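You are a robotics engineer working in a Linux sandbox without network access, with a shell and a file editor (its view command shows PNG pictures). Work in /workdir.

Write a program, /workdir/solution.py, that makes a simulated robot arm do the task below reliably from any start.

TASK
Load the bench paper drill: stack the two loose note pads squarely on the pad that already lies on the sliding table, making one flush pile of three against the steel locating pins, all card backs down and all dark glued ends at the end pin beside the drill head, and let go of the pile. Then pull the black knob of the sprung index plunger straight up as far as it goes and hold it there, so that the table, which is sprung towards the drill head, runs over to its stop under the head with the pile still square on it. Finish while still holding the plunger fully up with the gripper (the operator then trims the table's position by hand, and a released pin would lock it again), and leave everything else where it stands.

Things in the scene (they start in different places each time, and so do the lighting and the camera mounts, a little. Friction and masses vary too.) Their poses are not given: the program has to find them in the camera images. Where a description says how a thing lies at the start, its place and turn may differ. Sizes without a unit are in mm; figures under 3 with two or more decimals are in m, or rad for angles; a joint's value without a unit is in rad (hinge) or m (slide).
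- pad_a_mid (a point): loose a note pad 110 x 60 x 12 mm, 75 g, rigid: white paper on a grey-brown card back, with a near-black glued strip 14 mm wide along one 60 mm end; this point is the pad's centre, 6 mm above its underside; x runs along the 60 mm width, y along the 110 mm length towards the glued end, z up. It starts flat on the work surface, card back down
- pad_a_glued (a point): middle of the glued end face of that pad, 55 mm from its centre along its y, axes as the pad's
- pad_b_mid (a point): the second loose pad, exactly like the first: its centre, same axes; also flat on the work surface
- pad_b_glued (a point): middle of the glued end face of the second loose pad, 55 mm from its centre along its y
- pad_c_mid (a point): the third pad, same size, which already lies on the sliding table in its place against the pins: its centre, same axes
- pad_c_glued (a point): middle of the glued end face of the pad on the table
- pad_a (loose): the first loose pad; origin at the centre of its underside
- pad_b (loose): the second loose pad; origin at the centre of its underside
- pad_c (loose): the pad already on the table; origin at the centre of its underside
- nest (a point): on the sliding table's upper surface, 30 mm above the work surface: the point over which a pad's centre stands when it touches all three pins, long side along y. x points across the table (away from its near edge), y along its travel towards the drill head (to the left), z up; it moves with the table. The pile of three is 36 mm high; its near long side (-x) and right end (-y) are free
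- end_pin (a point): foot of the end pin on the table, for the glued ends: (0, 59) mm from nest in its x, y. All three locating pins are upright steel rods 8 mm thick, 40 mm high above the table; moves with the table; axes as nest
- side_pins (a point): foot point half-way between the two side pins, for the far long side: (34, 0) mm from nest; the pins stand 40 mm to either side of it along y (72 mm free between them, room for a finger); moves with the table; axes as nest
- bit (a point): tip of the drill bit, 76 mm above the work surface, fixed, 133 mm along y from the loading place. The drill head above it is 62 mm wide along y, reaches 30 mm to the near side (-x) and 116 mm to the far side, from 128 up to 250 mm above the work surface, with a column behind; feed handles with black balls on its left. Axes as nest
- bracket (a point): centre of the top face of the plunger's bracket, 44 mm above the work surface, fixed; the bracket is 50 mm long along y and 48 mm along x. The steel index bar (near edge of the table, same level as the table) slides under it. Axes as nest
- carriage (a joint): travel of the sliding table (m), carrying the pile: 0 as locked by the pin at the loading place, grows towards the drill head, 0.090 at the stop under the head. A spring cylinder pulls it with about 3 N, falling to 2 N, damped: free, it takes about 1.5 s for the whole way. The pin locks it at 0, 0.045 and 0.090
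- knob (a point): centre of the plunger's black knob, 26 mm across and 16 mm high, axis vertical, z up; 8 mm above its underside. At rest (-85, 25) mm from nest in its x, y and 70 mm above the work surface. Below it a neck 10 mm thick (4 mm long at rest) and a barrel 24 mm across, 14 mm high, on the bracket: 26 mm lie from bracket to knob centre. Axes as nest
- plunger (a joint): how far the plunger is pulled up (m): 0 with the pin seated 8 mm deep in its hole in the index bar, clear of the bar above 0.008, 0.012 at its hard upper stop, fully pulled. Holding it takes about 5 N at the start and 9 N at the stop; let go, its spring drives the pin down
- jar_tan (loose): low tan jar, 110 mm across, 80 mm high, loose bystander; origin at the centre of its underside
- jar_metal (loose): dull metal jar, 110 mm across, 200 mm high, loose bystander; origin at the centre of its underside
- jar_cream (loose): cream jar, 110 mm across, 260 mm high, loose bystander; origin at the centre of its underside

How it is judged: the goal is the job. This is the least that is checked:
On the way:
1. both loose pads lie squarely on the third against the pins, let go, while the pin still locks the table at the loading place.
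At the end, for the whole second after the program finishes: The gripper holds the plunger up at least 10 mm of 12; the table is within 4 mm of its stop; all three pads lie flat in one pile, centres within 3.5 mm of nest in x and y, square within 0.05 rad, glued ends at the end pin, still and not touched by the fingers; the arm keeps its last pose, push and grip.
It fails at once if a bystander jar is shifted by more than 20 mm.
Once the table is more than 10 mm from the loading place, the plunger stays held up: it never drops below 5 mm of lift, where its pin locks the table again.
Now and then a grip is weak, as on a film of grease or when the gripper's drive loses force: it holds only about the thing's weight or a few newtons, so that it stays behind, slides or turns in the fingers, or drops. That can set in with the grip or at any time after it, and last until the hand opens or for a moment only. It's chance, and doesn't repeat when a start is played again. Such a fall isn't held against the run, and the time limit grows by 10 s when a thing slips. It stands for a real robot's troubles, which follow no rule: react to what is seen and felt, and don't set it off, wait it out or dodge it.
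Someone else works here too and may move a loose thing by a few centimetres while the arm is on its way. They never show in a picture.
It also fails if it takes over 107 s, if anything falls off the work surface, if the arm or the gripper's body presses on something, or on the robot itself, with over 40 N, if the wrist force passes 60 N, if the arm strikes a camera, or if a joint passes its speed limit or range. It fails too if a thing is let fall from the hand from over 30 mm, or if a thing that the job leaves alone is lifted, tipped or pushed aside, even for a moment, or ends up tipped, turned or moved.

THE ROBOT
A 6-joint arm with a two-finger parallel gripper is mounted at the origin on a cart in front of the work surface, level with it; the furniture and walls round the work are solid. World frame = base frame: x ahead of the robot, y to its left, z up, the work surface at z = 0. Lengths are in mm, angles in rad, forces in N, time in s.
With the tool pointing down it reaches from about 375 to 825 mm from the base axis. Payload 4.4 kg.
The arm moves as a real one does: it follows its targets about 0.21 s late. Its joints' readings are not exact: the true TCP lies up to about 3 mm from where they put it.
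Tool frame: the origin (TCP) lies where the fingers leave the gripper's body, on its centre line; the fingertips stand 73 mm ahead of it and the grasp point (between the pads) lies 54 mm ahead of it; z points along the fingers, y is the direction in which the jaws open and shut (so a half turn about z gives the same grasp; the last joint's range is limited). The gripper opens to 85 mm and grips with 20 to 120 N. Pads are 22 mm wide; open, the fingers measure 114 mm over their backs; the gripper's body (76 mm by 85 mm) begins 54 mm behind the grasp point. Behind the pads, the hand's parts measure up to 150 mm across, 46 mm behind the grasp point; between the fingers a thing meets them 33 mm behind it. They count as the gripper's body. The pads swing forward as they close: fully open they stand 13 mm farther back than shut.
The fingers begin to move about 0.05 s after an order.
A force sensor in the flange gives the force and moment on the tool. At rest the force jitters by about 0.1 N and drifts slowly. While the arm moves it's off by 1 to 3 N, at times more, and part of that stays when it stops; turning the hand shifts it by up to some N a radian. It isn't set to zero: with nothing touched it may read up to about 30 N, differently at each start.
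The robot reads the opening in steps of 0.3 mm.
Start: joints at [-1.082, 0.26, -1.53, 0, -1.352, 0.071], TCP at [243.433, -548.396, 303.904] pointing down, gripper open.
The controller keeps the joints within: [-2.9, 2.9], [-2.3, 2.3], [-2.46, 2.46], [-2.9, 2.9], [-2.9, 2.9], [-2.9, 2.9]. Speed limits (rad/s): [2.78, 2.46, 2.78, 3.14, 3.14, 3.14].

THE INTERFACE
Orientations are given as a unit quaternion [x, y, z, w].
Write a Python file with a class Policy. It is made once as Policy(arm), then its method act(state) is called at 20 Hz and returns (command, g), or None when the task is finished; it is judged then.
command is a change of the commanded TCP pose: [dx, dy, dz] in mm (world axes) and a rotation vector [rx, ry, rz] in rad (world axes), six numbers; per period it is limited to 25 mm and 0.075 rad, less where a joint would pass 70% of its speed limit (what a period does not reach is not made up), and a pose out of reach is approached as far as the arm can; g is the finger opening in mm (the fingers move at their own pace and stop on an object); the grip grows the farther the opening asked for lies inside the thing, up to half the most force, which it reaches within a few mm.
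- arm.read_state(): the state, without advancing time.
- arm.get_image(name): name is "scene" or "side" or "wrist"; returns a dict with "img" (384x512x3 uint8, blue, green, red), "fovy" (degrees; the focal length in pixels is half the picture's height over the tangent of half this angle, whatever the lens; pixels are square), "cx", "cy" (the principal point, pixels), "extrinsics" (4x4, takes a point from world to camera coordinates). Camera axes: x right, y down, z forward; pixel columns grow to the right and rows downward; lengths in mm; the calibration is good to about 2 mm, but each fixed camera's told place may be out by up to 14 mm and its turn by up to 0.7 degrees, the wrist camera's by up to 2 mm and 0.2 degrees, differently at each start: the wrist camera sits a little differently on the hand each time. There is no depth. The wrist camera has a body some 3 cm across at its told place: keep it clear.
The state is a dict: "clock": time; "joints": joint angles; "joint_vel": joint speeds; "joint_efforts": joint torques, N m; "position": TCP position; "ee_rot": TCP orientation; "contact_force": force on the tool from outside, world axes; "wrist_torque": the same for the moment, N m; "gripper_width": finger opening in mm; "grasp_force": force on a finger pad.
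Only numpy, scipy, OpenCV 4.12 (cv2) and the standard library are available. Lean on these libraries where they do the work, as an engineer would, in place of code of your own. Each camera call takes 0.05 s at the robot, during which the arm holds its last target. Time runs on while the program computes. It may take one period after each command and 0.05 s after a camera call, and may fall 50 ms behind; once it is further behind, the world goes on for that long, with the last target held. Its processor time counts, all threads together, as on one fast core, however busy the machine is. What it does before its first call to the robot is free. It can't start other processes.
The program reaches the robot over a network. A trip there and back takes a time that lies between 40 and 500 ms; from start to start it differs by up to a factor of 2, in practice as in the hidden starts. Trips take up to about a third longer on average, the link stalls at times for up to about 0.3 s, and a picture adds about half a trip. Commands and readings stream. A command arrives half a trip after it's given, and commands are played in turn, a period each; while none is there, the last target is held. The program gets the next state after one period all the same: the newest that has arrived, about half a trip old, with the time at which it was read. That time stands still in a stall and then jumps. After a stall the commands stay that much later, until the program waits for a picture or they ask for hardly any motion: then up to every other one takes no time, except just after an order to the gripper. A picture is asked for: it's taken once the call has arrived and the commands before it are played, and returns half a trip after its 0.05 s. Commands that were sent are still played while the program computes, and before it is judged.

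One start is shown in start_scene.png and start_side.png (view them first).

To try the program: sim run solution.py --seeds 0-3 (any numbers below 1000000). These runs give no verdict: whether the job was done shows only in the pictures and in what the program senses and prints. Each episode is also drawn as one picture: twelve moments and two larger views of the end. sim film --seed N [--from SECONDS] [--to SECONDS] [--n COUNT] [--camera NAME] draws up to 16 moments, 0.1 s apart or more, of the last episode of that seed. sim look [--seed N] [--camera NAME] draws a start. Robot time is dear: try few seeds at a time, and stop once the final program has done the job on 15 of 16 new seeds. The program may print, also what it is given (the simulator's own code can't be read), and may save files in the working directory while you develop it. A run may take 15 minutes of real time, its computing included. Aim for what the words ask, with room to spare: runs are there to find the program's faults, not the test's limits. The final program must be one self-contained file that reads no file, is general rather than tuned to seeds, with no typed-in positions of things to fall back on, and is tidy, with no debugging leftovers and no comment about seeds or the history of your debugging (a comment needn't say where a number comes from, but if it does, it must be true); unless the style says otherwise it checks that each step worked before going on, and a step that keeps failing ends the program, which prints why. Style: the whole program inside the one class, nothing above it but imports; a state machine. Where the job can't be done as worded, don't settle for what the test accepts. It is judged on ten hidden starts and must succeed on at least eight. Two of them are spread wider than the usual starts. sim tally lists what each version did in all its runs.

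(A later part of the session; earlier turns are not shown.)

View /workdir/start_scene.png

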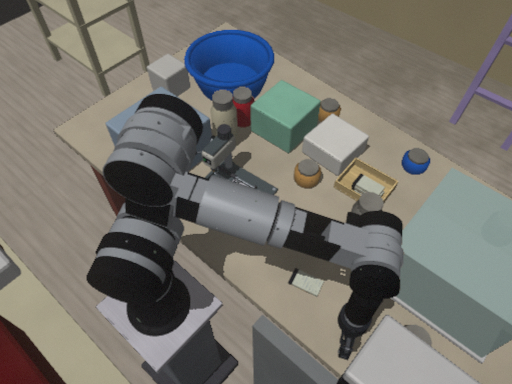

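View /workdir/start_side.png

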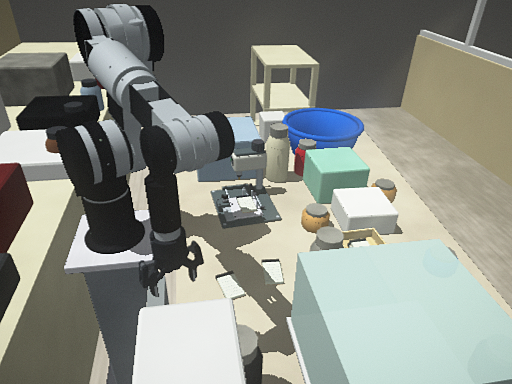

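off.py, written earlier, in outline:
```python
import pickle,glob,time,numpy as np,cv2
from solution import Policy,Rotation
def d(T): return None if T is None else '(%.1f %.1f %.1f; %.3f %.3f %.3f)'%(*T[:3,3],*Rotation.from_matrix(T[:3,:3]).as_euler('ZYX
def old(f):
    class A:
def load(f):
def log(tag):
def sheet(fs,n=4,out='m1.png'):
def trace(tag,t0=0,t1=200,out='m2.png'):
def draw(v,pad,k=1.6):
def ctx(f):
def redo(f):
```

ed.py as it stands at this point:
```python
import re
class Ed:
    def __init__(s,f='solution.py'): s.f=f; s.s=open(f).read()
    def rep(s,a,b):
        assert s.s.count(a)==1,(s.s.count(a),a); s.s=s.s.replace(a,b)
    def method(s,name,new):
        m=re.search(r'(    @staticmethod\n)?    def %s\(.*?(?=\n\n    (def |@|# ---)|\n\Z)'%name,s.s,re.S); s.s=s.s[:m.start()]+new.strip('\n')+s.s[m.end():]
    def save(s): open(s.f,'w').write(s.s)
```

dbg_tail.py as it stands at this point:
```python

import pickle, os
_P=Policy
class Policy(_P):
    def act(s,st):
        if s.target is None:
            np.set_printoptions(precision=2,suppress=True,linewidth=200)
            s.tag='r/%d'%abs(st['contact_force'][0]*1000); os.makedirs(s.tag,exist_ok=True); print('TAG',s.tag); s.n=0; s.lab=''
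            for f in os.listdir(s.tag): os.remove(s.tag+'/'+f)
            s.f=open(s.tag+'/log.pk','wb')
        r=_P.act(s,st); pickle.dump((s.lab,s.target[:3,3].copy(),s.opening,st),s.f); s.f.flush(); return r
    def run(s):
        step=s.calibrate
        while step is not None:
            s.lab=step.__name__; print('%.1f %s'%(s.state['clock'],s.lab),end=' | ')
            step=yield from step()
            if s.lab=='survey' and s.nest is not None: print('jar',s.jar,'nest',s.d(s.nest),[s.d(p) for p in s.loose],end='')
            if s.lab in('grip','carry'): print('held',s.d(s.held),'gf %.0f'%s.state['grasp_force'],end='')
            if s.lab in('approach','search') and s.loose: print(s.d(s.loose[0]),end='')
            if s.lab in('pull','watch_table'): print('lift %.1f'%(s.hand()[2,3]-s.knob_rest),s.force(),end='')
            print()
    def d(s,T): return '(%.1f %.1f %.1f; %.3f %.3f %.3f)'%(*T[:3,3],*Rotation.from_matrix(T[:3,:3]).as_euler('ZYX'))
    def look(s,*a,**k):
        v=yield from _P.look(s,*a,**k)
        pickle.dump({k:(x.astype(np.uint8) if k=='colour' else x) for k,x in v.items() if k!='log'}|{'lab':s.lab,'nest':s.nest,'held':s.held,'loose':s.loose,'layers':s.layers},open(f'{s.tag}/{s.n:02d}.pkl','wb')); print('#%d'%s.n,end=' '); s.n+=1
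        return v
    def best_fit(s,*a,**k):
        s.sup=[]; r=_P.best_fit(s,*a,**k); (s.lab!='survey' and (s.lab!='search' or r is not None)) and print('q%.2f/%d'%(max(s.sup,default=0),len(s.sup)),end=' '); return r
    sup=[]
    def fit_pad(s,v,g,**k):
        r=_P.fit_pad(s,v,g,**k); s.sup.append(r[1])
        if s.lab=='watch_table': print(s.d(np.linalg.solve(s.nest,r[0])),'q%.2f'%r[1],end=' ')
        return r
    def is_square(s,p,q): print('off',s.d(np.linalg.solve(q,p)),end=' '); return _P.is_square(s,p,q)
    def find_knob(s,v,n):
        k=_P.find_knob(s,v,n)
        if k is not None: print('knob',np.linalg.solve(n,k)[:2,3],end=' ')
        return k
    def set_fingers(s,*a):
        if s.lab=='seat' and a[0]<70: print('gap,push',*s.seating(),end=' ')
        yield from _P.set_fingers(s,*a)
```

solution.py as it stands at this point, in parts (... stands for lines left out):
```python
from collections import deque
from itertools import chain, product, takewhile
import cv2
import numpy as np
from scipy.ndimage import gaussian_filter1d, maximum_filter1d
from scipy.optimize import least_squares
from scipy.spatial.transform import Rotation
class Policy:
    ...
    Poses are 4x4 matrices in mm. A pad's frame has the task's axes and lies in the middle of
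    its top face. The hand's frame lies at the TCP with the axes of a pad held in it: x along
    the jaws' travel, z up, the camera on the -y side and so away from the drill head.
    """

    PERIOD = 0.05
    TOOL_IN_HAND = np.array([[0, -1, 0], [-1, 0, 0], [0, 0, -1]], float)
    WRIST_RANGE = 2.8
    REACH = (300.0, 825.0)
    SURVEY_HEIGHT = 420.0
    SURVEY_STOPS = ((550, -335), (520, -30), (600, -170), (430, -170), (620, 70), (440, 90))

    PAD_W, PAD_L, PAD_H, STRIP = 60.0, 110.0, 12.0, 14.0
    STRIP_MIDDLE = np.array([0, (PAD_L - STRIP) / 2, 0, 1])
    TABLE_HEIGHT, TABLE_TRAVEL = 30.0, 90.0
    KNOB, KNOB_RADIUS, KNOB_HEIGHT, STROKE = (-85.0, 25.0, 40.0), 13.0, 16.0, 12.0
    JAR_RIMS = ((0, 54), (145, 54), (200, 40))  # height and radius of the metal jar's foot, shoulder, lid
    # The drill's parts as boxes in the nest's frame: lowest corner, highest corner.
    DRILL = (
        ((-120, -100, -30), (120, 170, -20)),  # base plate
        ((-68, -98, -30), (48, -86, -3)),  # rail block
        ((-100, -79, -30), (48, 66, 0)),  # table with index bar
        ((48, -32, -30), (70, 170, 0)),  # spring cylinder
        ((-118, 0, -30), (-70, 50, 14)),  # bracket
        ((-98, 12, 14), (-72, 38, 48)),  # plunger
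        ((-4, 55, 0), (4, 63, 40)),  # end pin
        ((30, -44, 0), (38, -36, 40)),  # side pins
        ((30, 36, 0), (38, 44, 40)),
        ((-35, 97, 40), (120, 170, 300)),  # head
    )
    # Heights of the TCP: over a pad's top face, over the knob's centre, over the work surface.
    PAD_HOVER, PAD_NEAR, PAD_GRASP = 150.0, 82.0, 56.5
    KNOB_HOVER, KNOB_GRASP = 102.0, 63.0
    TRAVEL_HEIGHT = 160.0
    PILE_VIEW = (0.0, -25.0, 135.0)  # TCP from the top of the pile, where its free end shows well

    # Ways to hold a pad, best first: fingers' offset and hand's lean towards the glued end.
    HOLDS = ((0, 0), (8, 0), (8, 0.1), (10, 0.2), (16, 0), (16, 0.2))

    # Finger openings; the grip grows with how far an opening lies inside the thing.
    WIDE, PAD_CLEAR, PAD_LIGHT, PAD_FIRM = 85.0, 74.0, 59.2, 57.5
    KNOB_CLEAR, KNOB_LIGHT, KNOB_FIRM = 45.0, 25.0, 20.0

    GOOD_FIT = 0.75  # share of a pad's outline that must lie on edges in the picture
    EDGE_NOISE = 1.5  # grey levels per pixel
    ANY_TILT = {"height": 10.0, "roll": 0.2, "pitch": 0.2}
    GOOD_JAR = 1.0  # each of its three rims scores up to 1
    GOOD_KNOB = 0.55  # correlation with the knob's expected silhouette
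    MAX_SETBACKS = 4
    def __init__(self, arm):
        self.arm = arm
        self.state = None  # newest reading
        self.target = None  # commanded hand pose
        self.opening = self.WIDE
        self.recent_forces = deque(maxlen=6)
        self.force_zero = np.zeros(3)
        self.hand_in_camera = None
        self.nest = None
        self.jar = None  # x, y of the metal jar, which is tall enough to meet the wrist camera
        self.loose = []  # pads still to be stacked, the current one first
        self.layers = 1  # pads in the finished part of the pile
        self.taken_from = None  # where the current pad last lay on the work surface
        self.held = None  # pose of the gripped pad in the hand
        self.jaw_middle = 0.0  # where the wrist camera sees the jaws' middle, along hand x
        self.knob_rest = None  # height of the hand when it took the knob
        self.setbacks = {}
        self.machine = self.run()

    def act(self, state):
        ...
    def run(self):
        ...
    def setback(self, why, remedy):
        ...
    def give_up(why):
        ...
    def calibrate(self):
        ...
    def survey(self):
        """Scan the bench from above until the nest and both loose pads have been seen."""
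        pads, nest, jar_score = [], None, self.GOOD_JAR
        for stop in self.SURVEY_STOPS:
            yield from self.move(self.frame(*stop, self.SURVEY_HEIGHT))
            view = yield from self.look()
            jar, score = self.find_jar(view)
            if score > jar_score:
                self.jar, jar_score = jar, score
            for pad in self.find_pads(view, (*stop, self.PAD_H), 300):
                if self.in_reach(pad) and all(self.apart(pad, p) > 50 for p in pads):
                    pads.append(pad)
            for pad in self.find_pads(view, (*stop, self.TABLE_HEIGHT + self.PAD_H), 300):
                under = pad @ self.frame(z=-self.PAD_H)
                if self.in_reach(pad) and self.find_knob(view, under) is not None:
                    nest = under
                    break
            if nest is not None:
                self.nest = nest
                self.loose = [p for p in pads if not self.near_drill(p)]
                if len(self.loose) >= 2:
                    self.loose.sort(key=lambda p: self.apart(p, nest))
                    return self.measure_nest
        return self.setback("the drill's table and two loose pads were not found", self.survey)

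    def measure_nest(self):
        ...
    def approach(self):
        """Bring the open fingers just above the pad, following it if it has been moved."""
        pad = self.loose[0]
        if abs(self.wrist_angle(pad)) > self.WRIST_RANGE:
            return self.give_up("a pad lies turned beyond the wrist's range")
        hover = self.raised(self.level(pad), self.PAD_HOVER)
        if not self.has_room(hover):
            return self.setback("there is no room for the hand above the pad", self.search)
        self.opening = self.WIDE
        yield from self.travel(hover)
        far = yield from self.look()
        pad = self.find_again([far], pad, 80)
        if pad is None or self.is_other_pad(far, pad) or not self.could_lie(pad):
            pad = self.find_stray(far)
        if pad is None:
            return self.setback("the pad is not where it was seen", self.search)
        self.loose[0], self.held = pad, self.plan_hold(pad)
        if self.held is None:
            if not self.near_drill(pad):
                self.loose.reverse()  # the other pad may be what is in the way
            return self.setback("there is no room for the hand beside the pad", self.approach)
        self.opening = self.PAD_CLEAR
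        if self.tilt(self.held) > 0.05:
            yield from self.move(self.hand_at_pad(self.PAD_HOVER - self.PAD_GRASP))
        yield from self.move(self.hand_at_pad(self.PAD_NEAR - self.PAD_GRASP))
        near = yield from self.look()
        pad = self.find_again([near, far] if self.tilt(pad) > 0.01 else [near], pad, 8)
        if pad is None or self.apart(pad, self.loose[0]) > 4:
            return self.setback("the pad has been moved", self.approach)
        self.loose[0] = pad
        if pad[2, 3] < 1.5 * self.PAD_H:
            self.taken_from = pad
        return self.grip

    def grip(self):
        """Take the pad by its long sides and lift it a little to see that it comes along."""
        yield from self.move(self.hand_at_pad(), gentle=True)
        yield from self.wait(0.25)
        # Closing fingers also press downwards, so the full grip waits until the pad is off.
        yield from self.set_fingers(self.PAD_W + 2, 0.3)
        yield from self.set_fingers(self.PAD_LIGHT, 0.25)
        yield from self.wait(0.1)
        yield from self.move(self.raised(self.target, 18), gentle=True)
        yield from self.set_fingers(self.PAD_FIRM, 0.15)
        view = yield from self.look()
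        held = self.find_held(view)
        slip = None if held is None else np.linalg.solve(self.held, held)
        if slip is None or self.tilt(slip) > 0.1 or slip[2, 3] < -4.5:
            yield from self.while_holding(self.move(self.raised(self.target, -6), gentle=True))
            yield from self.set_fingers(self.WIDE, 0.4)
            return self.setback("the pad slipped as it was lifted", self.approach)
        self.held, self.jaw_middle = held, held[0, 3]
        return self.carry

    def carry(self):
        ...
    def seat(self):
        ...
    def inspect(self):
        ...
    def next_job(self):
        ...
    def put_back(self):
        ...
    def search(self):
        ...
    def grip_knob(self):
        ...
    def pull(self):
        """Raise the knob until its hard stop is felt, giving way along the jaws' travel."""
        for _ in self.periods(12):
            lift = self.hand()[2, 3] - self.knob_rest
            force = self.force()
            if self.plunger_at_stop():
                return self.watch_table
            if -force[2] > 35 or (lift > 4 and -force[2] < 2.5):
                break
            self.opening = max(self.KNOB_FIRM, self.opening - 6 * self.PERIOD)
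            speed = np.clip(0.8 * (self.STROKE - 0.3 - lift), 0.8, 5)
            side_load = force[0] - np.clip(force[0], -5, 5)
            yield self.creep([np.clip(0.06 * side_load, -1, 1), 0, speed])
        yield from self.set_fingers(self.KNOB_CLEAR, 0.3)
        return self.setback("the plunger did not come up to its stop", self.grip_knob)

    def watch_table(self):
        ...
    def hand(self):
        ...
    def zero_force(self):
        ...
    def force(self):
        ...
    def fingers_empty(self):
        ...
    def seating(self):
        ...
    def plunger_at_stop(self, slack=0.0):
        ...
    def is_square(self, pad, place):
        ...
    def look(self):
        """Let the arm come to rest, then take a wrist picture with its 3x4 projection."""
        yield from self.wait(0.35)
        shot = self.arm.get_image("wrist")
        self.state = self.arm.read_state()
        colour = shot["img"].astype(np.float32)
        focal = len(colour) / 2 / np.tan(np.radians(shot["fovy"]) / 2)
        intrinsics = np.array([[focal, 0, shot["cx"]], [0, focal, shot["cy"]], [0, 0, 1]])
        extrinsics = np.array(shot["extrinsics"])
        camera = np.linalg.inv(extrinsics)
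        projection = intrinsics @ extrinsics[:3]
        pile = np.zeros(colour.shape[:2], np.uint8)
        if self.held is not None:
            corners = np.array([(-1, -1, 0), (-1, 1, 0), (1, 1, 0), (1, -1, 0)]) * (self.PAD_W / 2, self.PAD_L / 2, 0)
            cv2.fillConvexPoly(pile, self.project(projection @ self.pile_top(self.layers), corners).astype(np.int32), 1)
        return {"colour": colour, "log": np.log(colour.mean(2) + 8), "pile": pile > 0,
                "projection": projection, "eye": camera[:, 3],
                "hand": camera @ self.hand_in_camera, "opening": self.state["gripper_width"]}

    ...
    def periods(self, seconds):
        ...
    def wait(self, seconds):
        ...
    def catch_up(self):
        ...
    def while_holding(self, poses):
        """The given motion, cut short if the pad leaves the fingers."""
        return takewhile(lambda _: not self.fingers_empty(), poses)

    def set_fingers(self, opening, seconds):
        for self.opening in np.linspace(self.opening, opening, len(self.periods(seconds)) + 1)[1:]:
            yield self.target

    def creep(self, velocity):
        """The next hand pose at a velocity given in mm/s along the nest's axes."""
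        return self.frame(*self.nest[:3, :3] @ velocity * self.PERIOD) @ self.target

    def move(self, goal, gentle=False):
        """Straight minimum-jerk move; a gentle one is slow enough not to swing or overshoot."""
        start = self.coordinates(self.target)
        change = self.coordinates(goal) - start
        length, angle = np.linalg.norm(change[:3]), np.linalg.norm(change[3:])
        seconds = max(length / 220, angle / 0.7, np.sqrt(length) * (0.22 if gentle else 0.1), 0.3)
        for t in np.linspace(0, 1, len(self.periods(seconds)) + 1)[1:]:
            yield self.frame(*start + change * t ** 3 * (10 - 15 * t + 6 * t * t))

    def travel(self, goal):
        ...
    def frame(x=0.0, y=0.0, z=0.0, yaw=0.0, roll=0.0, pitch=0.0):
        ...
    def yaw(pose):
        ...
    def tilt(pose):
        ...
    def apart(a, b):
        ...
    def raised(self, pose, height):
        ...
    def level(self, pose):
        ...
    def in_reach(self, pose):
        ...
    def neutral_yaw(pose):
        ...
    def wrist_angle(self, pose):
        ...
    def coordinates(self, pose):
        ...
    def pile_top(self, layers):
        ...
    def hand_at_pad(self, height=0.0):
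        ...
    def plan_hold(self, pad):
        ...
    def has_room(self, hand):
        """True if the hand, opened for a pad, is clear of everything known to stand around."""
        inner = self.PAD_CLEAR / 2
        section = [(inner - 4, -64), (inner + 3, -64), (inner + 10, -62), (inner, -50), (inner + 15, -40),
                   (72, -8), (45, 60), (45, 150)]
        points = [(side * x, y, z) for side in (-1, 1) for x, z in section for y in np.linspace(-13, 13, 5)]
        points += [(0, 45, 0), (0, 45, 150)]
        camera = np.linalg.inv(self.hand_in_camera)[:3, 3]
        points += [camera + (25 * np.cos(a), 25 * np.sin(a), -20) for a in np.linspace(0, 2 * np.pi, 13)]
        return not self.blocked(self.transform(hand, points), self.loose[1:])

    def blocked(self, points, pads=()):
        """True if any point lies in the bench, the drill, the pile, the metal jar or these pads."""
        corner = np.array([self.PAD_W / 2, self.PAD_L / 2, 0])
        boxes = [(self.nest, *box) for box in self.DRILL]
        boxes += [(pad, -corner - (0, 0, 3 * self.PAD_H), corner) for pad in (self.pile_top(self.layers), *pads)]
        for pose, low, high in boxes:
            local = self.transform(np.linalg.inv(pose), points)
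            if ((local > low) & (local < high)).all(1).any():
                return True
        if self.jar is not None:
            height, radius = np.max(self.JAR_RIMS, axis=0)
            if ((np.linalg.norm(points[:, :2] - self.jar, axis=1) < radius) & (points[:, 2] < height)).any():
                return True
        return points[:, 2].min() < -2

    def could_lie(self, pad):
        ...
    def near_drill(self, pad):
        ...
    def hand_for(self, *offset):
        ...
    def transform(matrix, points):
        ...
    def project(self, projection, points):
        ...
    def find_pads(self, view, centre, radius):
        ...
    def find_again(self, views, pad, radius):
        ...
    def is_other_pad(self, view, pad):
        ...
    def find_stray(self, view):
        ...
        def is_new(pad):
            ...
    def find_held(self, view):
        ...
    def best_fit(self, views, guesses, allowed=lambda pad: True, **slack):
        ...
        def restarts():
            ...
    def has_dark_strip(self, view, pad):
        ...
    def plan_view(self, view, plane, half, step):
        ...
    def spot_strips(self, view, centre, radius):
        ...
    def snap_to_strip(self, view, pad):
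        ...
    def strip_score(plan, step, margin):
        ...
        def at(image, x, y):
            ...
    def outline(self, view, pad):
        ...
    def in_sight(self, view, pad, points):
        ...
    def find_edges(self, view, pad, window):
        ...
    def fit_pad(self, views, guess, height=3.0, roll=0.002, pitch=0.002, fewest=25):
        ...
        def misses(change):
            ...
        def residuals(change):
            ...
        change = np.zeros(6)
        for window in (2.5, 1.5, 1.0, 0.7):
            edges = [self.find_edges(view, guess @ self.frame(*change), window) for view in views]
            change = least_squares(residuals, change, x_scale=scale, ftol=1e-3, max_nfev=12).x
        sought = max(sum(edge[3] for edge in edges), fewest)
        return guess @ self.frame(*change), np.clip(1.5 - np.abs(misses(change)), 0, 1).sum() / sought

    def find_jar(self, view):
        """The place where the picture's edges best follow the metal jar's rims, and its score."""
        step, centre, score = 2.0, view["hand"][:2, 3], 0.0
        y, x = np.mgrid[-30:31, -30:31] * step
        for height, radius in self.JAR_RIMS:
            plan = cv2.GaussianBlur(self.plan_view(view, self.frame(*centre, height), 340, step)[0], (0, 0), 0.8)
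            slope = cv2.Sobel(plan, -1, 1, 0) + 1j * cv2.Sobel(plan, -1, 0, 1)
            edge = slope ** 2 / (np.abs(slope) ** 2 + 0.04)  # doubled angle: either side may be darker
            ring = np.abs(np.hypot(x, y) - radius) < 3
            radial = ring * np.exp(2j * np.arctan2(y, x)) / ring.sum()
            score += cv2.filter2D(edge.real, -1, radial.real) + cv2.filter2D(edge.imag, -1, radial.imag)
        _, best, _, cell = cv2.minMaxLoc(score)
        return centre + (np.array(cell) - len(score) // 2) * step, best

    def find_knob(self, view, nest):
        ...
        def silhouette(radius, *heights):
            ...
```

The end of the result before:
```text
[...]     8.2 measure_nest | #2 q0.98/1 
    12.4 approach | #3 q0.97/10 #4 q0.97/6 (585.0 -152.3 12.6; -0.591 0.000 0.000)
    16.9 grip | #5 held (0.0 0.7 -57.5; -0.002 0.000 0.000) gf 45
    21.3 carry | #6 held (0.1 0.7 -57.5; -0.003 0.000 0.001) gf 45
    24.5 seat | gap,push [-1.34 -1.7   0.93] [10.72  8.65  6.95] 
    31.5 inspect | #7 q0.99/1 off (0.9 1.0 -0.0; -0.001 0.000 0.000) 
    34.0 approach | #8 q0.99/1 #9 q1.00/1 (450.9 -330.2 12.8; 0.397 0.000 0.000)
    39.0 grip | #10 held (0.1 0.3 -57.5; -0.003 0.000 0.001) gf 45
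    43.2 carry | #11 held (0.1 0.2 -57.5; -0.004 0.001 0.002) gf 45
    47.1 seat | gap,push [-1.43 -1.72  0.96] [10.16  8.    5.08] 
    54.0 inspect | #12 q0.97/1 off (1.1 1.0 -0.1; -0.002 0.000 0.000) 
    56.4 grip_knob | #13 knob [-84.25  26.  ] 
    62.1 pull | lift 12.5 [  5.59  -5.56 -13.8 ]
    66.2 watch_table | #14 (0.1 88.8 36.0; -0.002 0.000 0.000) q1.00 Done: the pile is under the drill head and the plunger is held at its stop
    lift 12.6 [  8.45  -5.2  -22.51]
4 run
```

```bash
cd /workdir; python3 - <<'E'
from off import *
import os
for t in os.listdir('r'):
    L=log(t); i=[k for k,l in enumerate(L) if l[0]=='pull']
    if not i: continue
    f0=np.median([l[3]['contact_force'][2] for l in L[i[0]-22:i[0]-14]]); z=np.array([L[k][3]['position'][2] for k in i]); z-=z[0]; f=np.array([f0-L[k][3]['contact_force'][2] for k in i])
    print(t,[ '%.1f/%.1f'%(f[(z>a)&(z<b)].min(),f[(z>a)&(z<b)].max()) for a,b in((1,2),(2,4),(4,8),(8,11),(11,12))],'grip z over nest %.1f'%(L[i[0]][3]['position'][2]-load(f'r/{t}/05.pkl')['nest'][2,3]))
sheet([f'r/{t}/00.pkl' for t in (1456,4397,9522,4817)],4)
E
grep drawn runs.log | tail -4; cp $(grep 'seed 14 drawn' runs.log | tail -1 | awk '{print $NF}') m2.png
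```

View /workdir/m2.png

View /workdir/m1.png

```text
2097 ['5.8/6.5', '6.3/6.9', '7.0/8.9', '7.6/8.8', '8.2/8.9'] grip z over nest 103.1
1456 ['5.8/6.5', '6.4/7.2', '7.2/8.6', '7.6/9.2', '8.9/9.8'] grip z over nest 103.0
3456 ['5.7/6.5', '6.8/7.2', '6.8/8.5', '7.6/8.7', '8.7/9.4'] grip z over nest 103.0
5799 ['6.9/6.9', '6.4/7.7', '7.2/8.4', '7.8/9.6', '9.2/9.9'] grip z over nest 103.0
4817 ['6.0/6.5', '6.3/6.8', '6.4/9.1', '8.1/9.3', '8.7/9.4'] grip z over nest 103.1
252 ['6.2/6.5', '6.4/7.0', '7.2/8.2', '7.7/9.1', '8.5/9.2'] grip z over nest 103.0
4397 ['6.6/7.0', '7.2/7.7', '7.3/9.1', '7.7/9.2', '9.1/9.9'] grip z over nest 103.1
2661 ['6.4/7.0', '6.2/7.1', '6.9/8.7', '7.7/9.8', '9.2/10.0'] grip z over nest 103.1
2204 ['5.4/5.9', '5.7/6.9', '6.9/8.7', '7.7/8.8', '8.2/8.9'] grip z over nest 103.0
9522 ['6.0/6.4', '6.3/7.2', '7.4/8.9', '7.8/8.8', '8.3/9.3'] grip z over nest 103.0
3772 ['6.8/7.2', '6.7/7.9', '7.9/9.4', '8.1/9.2', '9.0/9.7'] grip z over nest 103.0
seed 14 drawn, picture: /workdir/pics/film_31_14.png
seed 15 drawn, picture: /workdir/pics/film_31_15.png
seed 16 drawn, picture: /workdir/pics/film_31_16.png
seed 17 drawn, picture: /workdir/pics/film_31_17.png
```

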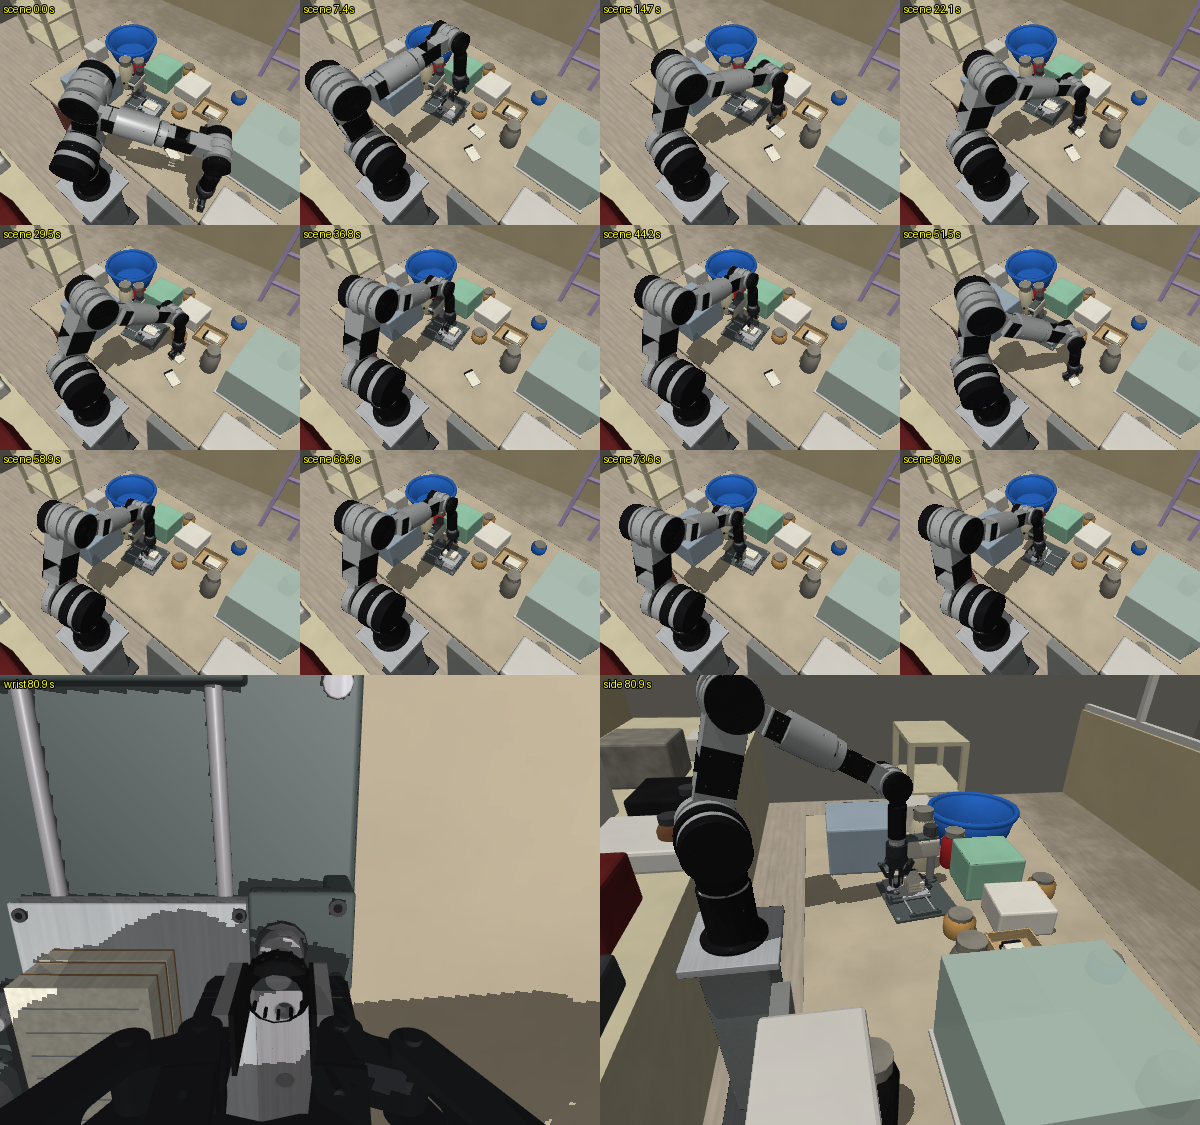

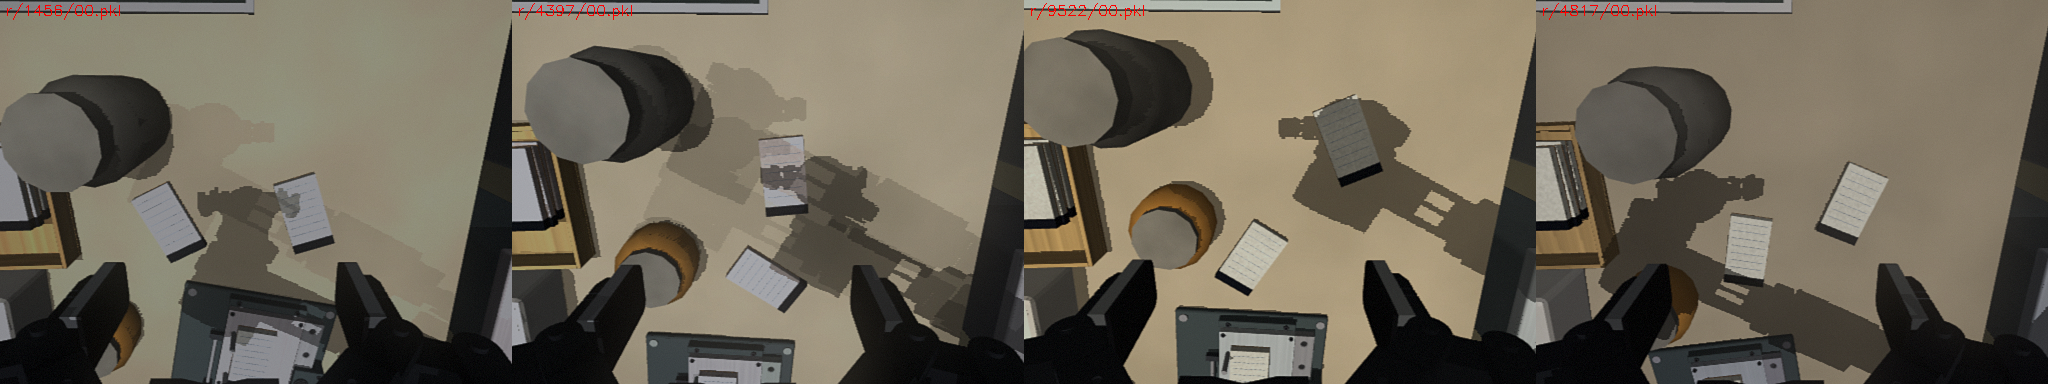

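```bash
cd /workdir; cat > jar3.py <<'E'
from off import *
import os
def tan(self,view):
    c=view['colour']+8; orange=np.log(c[...,2]/c[...,0]); orange=(orange>np.median(orange)+0.45).astype(np.float32)
    step,centre=2.0,view['hand'][:2,3]
    y,x=np.mgrid[-30:31,-30:31]*step; r=np.hypot(x,y); score=0; parts=[]
    for height,radius in ((30,54),(80,40)):
        plan=cv2.GaussianBlur(self.plan_view(view,self.frame(*centre,height),340,step)[0],(0,0),.8)
        slope=cv2.Sobel(plan,-1,1,0)+1j*cv2.Sobel(plan,-1,0,1); edge=slope**2/(np.abs(slope)**2+.04)
        ring=np.abs(r-radius)<3; radial=ring*np.exp(2j*np.arctan2(y,x))/ring.sum()
        parts.append(cv2.filter2D(edge.real,-1,radial.real)+cv2.filter2D(edge.imag,-1,radial.imag))
    ring=(r>40)&(r<54); parts.append(cv2.filter2D(self.plan_view(dict(view,log=orange),self.frame(*centre,40),340,step)[0],-1,ring/ring.sum()))
    _,b,_,c=cv2.minMaxLoc(sum(parts)); return centre+(np.array(c)-170)*step,b,np.array([p[c[1],c[0]] for p in parts]),cv2.circle(sum(parts),c,20,0,-1).max()
o=[]
for t in sorted(glob.glob('r/*')+glob.glob('old/*')):
    vs=[load(f'{t}/0{i}.pkl') for i in (0,1)]; rs=[tan(P,v) for v in vs]; k=int(rs[1][1]>rs[0][1]); j=rs[k][0]; v=vs[k]
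    lo=load(t+'/03.pkl')['loose']; m=P.find_jar(vs[0])[0]
    near=lambda j:min([P.transform(np.linalg.inv(p),[*j,0])[:2] for p in lo],key=np.linalg.norm)
    print(t,j,rs[k][2],'%.2f 2nd %.2f other %.2f'%(rs[k][1],rs[k][3],rs[1-k][1]),'tan',near(j),'metal',near(m))
    im=(255*(v['colour']/255)**.7).astype(np.uint8); im=cv2.resize(im,None,fx=2,fy=2)
    for rad,z in ((40,80),(55,30)):
        a=np.linspace(0,6.28,40); cv2.polylines(im,[(2*P.project(v['projection'],np.c_[j[0]+rad*np.cos(a),j[1]+rad*np.sin(a),a*0+z])+1).astype(np.int32)],True,(255,0,0))
    u,w=(2*P.project(v['projection'],[*j,50])).astype(int); o.append(np.pad(im,((300,300),(300,300),(0,0)))[w+150:w+450,u+150:u+450])
while len(o)%6:o.append(o[0]*0)
cv2.imwrite('m1.png',np.vstack([np.hstack(o[i:i+6]) for i in range(0,len(o),6)]))
trace(9522,12,24)
E
python3 jar3.py
```

View /workdir/m1.png

```text
old/1494 [771.77 -47.35] [0.54 0.46 0.61] 1.62 2nd 1.13 other 0.74 tan [216.44  66.72] metal [  98.81 -256.61]
old/304 [749.89 -80.77] [0.39 0.78 0.6 ] 1.77 2nd 0.59 other 0.64 tan [155.16 158.26] metal [  73.49 -143.76]
old/3539 [777.78 -43.37] [0.48 0.48 0.61] 1.57 2nd 0.67 other 0.59 tan [227.78 148.25] metal [ -20.03 -136.62]
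old/3637 [763.8  -69.33] [0.49 0.58 0.6 ] 1.67 2nd 0.61 other 0.82 tan [133.06 -98.73] metal [304.69 -96.33]
old/9044 [783.77  12.64] [0.49 0.62 0.61] 1.71 2nd 0.74 other 0.68 tan [ 56.48 140.93] metal [  75.41 -205.19]
old/970 [773.95 -42.72] [0.53 0.39 0.62] 1.53 2nd 0.70 other 0.70 tan [138.67  83.28] metal [  93.94 -283.03]
r/1456 [776.26 -39.75] [0.37 0.59 0.58] 1.54 2nd 0.59 other 0.60 tan [173.54 103.31] metal [ -31.42 -153.53]
r/2097 [765.82 -51.35] [0.46 0.58 0.6 ] 1.64 2nd 0.59 other 0.67 tan [ 98.16 151.98] metal [ 100.1  -189.11]
r/2204 [768.03 -17.35] [0.4  0.71 0.6 ] 1.71 2nd 0.70 other 0.62 tan [ 48.05 134.83] metal [  19.62 -236.67]
r/252 [763.75 -81.34] [0.47 0.62 0.61] 1.70 2nd 0.70 other 0.71 tan [207.04  43.23] metal [  26.97 -216.97]
r/2661 [779.78 -65.38] [0.53 0.42 0.6 ] 1.56 2nd 0.75 other 0.68 tan [230.47  -0.75] metal [ -23.   -254.66]
r/3456 [781.78 -61.36] [0.55 0.43 0.6 ] 1.58 2nd 0.82 other 0.66 tan [ 70.42 194.44] metal [ 120.77 -162.64]
r/3772 [763.78 -63.4 ] [0.32 0.65 0.5 ] 1.46 2nd 0.64 other 0.77 tan [179.81 234.04] metal [150.06 -73.19]
r/4397 [ 698.02 -159.33] [0.3  0.59 0.51] 1.41 2nd 0.75 other 1.34 tan [  51.99 -150.74] metal [ 161.65 -123.88]
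r/4817 [740.06 -89.36] [0.48 0.74 0.6 ] 1.82 2nd 0.58 other 1.03 tan [117.56  95.37] metal [  97.45 -191.42]
r/5799 [ 683.2  -182.51] [0.44 0.49 0.61] 1.54 2nd 0.71 other 1.18 tan [152.54 -45.45] metal [ 235.07 -112.63]
r/9522 [ 689.19 -217.45] [0.46 0.64 0.6 ] 1.70 2nd 0.76 other 1.39 tan [121.5    3.77] metal [ 211.76 -166.47]
```

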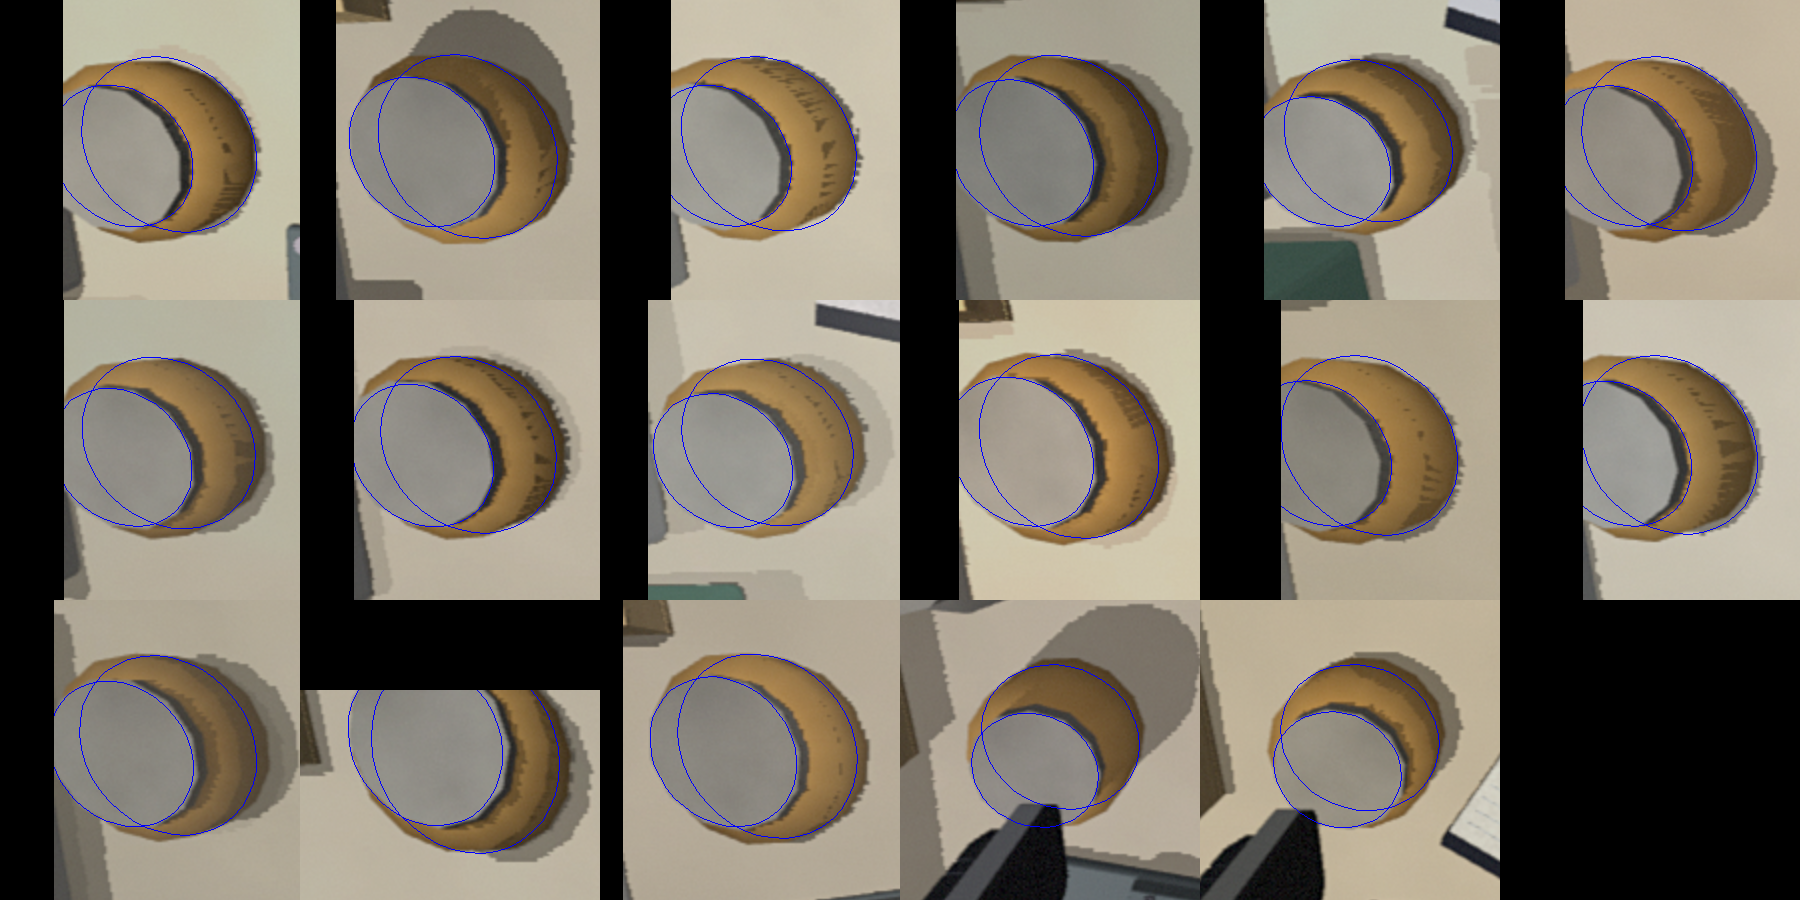

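```bash
cd /workdir; export OMP_NUM_THREADS=1 OPENBLAS_NUM_THREADS=1; python3 - <<'E'
from ed import Ed
e=Ed()
e.rep('''    JAR_RIMS = ((0, 54), (145, 54), (200, 40))  # height and radius of the metal jar's foot, shoulder, lid
''','''    # The jars that may stand among the pads: height and radius of foot, shoulder and lid.
    JARS = {"metal": ((0, 54), (145, 54), (200, 40)), "tan": ((0, 54), (58, 54), (80, 40))}
    JAR_MARGIN = 4.0
''')
e.rep('''        self.jar = None  # x, y of the metal jar, which is tall enough to meet the wrist camera
''','''        self.jars = {}  # name: (place, score of its best sighting)
''')
e.rep("pads, nest, jar_score = [], None, self.GOOD_JAR","pads, nest = [], None")
e.rep('''            jar, score = self.find_jar(view)
            if score > jar_score:
                self.jar, jar_score = jar, score
''','''            for name, rims in self.JARS.items():
                place, score = self.find_jar(view, rims)
                if score > (self.jars[name][1] if name in self.jars else self.GOOD_JAR):
                    self.jars[name] = place, score
''')
e.rep("def find_jar(self, view):","def find_jar(self, view, rims):")
e.rep("the metal jar's rims","a jar's rims")
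e.rep("in self.JAR_RIMS:","in rims:")
e.rep("the metal jar or these pads","a jar or these pads")
e.rep('''        if self.jar is not None:
            height, radius = np.max(self.JAR_RIMS, axis=0)
            if ((np.linalg.norm(points[:, :2] - self.jar, axis=1) < radius) & (points[:, 2] < height)).any():
                return True
''','''        for name, (place, _) in self.jars.items():
            distance = np.linalg.norm(points[:, :2] - place, axis=1)
            for height, radius in np.add(self.JARS[name], self.JAR_MARGIN):
                if ((distance < radius) & (points[:, 2] < height)).any():
                    return True
''')
e.rep("camera + (25 * np.cos(a), 25 * np.sin(a), -20)","camera + (22 * np.cos(a), 22 * np.sin(a), -18)")
e.rep("(72, -8), (45, 60)","(64, -22), (70, -8), (45, 60)")
e.rep("WRIST_RANGE = 2.8","WRIST_RANGE = 2.7")
e.rep('''is clear of everything known to stand around."""
''','''can get there and is clear of all that is known."""
        if abs(self.wrist_angle(hand)) > self.WRIST_RANGE or not self.in_reach(hand):
            return False
''')
e.rep('''(16, 0), (16, 0.2))
''','''(16, 0), (16, 0.2))
    SHIFT_HOLDS = ((0, 0), (38, 0.25), (-38, -0.25), (40, 0.45), (-40, -0.45))  # not for the pins
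''')
e.method('plan_hold','''
    def hold(self, along, lean, shallower):
        """The hand's pose on a pad; a leaning hand is raised, as its fingers' corners dip."""
        fingers = self.frame(0, along, shallower + 8 * abs(lean), pitch=-lean)
        return fingers @ self.frame(-self.jaw_middle, 0, self.PAD_GRASP)

    def plan_hold(self, pad):
        """A pose of the pad in the hand that suits the pile and leaves the hand room; or None."""
        for shallower, (along, lean) in product((0, 3), self.HOLDS):
            hand = self.hold(along, lean, shallower)
            if self.has_room(pad @ hand):
                return np.linalg.inv(hand)
        return None

    def plan_shift(self, pad):
        """Any hold on the pad, and a free place nearby where it can be held well; or None."""
        border = list(product(np.linspace(-38, 38, 5), np.linspace(-63, 63, 7), [-self.PAD_H / 2]))
        holds = [self.frame(yaw=flip) @ self.hold(*hold, 1) for flip in (0, np.pi) for hold in self.SHIFT_HOLDS]
        holds = [hand for hand in holds if self.has_room(pad @ hand)]
        for turn, distance, bearing in product((0, 0.8, -0.8), (35, 60), np.arange(8) * np.pi / 4):
            step = np.array([distance * np.cos(bearing), distance * np.sin(bearing), 0, turn])
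            halfway, goal = pad @ self.frame(*0.6 * step), pad @ self.frame(*step)
            if self.blocked(self.transform(goal, border), self.loose[1:]):
                continue
            if any(self.plan_hold(place) is None for place in (halfway, goal)):
                continue
            for hand in holds:
                if all(self.has_room(place @ hand) for place in (halfway, goal)):
                    return np.linalg.inv(hand), goal
        return None
''')
e.s=e.s.replace("halfway, goal","midway, goal")
e.rep('''        if abs(self.wrist_angle(pad)) > self.WRIST_RANGE:
            return self.give_up("a pad lies turned beyond the wrist's range")
        hover = self.raised(self.level(pad), self.PAD_HOVER)
''','''        hover = self.raised(self.level(pad), self.PAD_HOVER)
        if abs(self.wrist_angle(hover)) > self.WRIST_RANGE:
            hover = hover @ self.frame(yaw=np.pi)
''')
e.rep('''            if not self.near_drill(pad):
                self.loose.reverse()  # the other pad may be what is in the way
            return self.setback("there is no room for the hand beside the pad", self.approach)
''','''            return self.setback("there is no room for a good hold on the pad", self.shift)
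''')
e.rep('''    def grip(self):''','''    def shift(self):
        """Move a hemmed-in or badly turned pad a little way, to where it can be held well."""
        plan = self.plan_shift(self.loose[0])
        if plan is None:
            if not self.near_drill(self.loose[0]):
                self.loose.reverse()  # the other pad may be what is in the way
            return self.approach
        self.held, goal = plan
        self.opening = self.PAD_CLEAR
        for height in (self.PAD_HOVER, self.PAD_NEAR):
            yield from self.move(self.hand_at_pad(height - self.PAD_GRASP))
        yield from self.pick_up(8)
        self.loose[0] = goal
        yield from self.move(self.hand_at_pad(8), gentle=True)
        yield from self.while_holding(self.move(self.hand_at_pad(4), gentle=True))
        yield from self.set_fingers(self.PAD_CLEAR, 0.5)
        yield from self.move(self.hand_at_pad(self.PAD_HOVER - self.PAD_GRASP))
        return self.approach

    def grip(self):''')
e.rep('''        yield from self.move(self.hand_at_pad(), gentle=True)
        yield from self.wait(0.25)
        # Closing fingers also press downwards, so the full grip waits until the pad is off.
        yield from self.set_fingers(self.PAD_W + 2, 0.3)
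        yield from self.set_fingers(self.PAD_LIGHT, 0.25)
        yield from self.wait(0.1)
        yield from self.move(self.raised(self.target, 18), gentle=True)
''','''        yield from self.pick_up(18)
''')
e.rep('''    def creep(''','''    def pick_up(self, height):
        """Go down to the pad and lift it in a light grip: closing fingers also press downwards."""
        yield from self.move(self.hand_at_pad(), gentle=True)
        yield from self.wait(0.25)
        yield from self.set_fingers(self.PAD_W + 2, 0.3)
        yield from self.set_fingers(self.PAD_LIGHT, 0.25)
        yield from self.wait(0.1)
        yield from self.move(self.raised(self.target, height), gentle=True)

    def creep(''')
e.rep('''        length, angle = np.linalg.norm(change[:3]), np.linalg.norm(change[3:])
''','''        length = np.linalg.norm(change[:3])
        wrist_turn = self.wrist_angle(goal) - self.wrist_angle(self.target)
        angle = max(abs(wrist_turn), np.linalg.norm(change[3:] * (1, 2, 2)))
''')
e.rep("angle / 0.7,","angle / 0.75,")
e.rep('''        projection = intrinsics @ extrinsics[:3]
''','''        hand = camera @ self.hand_in_camera
        lag = np.linalg.solve(self.target, hand)
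        if np.linalg.norm(lag[:3, 3]) > 8 or abs(self.yaw(lag)) > 0.05:
            self.target = hand  # the controller has dropped some of the motion asked of it
        projection = intrinsics @ extrinsics[:3]
''')
e.rep('"hand": camera @ self.hand_in_camera,','"hand": hand,')
e.rep('''            if -force[2] > 35 or (lift > 4 and -force[2] < 2.5):
''','''            # Letting go is harmless only while the pin is still deep in its hole.
            slipping = lift > 2 and -force[2] < (4 if lift < 4 else 2.5)
            if slipping or -force[2] > 35:
''')
e.save()
e=Ed('dbg_tail.py');e.rep("'jar',s.jar,","*['%s %s %.1f'%(k,*x) for k,x in s.jars.items()],");e.save()
from off import *
for t in sorted(glob.glob('r/*')+glob.glob('old/*')): print(t,*['%s %.2f'%P.find_jar(load(f'{t}/0{i}.pkl'),P.JARS['tan']) for i in (0,1)])
E
```

```text
old/1494 [ 697.22 -380.48] 0.87 [781.77 -45.35] 1.58
old/304 [ 847.8  -272.19] 0.94 [749.89 -80.77] 2.02
old/3539 [559.21  29.49] 0.93 [785.78 -43.37] 1.52
old/3637 [ 850.1  -272.69] 0.94 [765.8  -69.33] 1.70
old/9044 [ 701.19 -386.5 ] 0.90 [783.77  12.64] 1.64
old/970 [ 851.87 -286.14] 0.85 [783.95 -40.72] 1.42
r/1456 [537.21 -35.43] 0.83 [776.26 -39.75] 1.67
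r/2097 [ 851.23 -270.49] 0.86 [767.82 -51.35] 1.74
r/2204 [ 857.19 -283.46] 0.89 [768.03 -17.35] 1.86
r/252 [539.52  -8.9 ] 0.80 [763.75 -81.34] 1.82
r/2661 [ 858.91 -284.59] 0.73 [789.78 -63.38] 1.38
r/3456 [585.19 -20.51] 0.83 [791.78 -61.36] 1.52
r/3772 [ 679.2  -372.53] 1.14 [761.78 -63.4 ] 1.73
r/4397 [ 699.16 -159.45] 1.54 [ 696.02 -159.33] 1.47
r/4817 [ 889.21 -277.45] 0.88 [740.06 -89.36] 1.97
r/5799 [ 683.2  -182.51] 1.33 [ 681.7  -181.33] 1.14
r/9522 [ 689.19 -217.45] 1.79 [ 688.17 -217.72] 0.99
```

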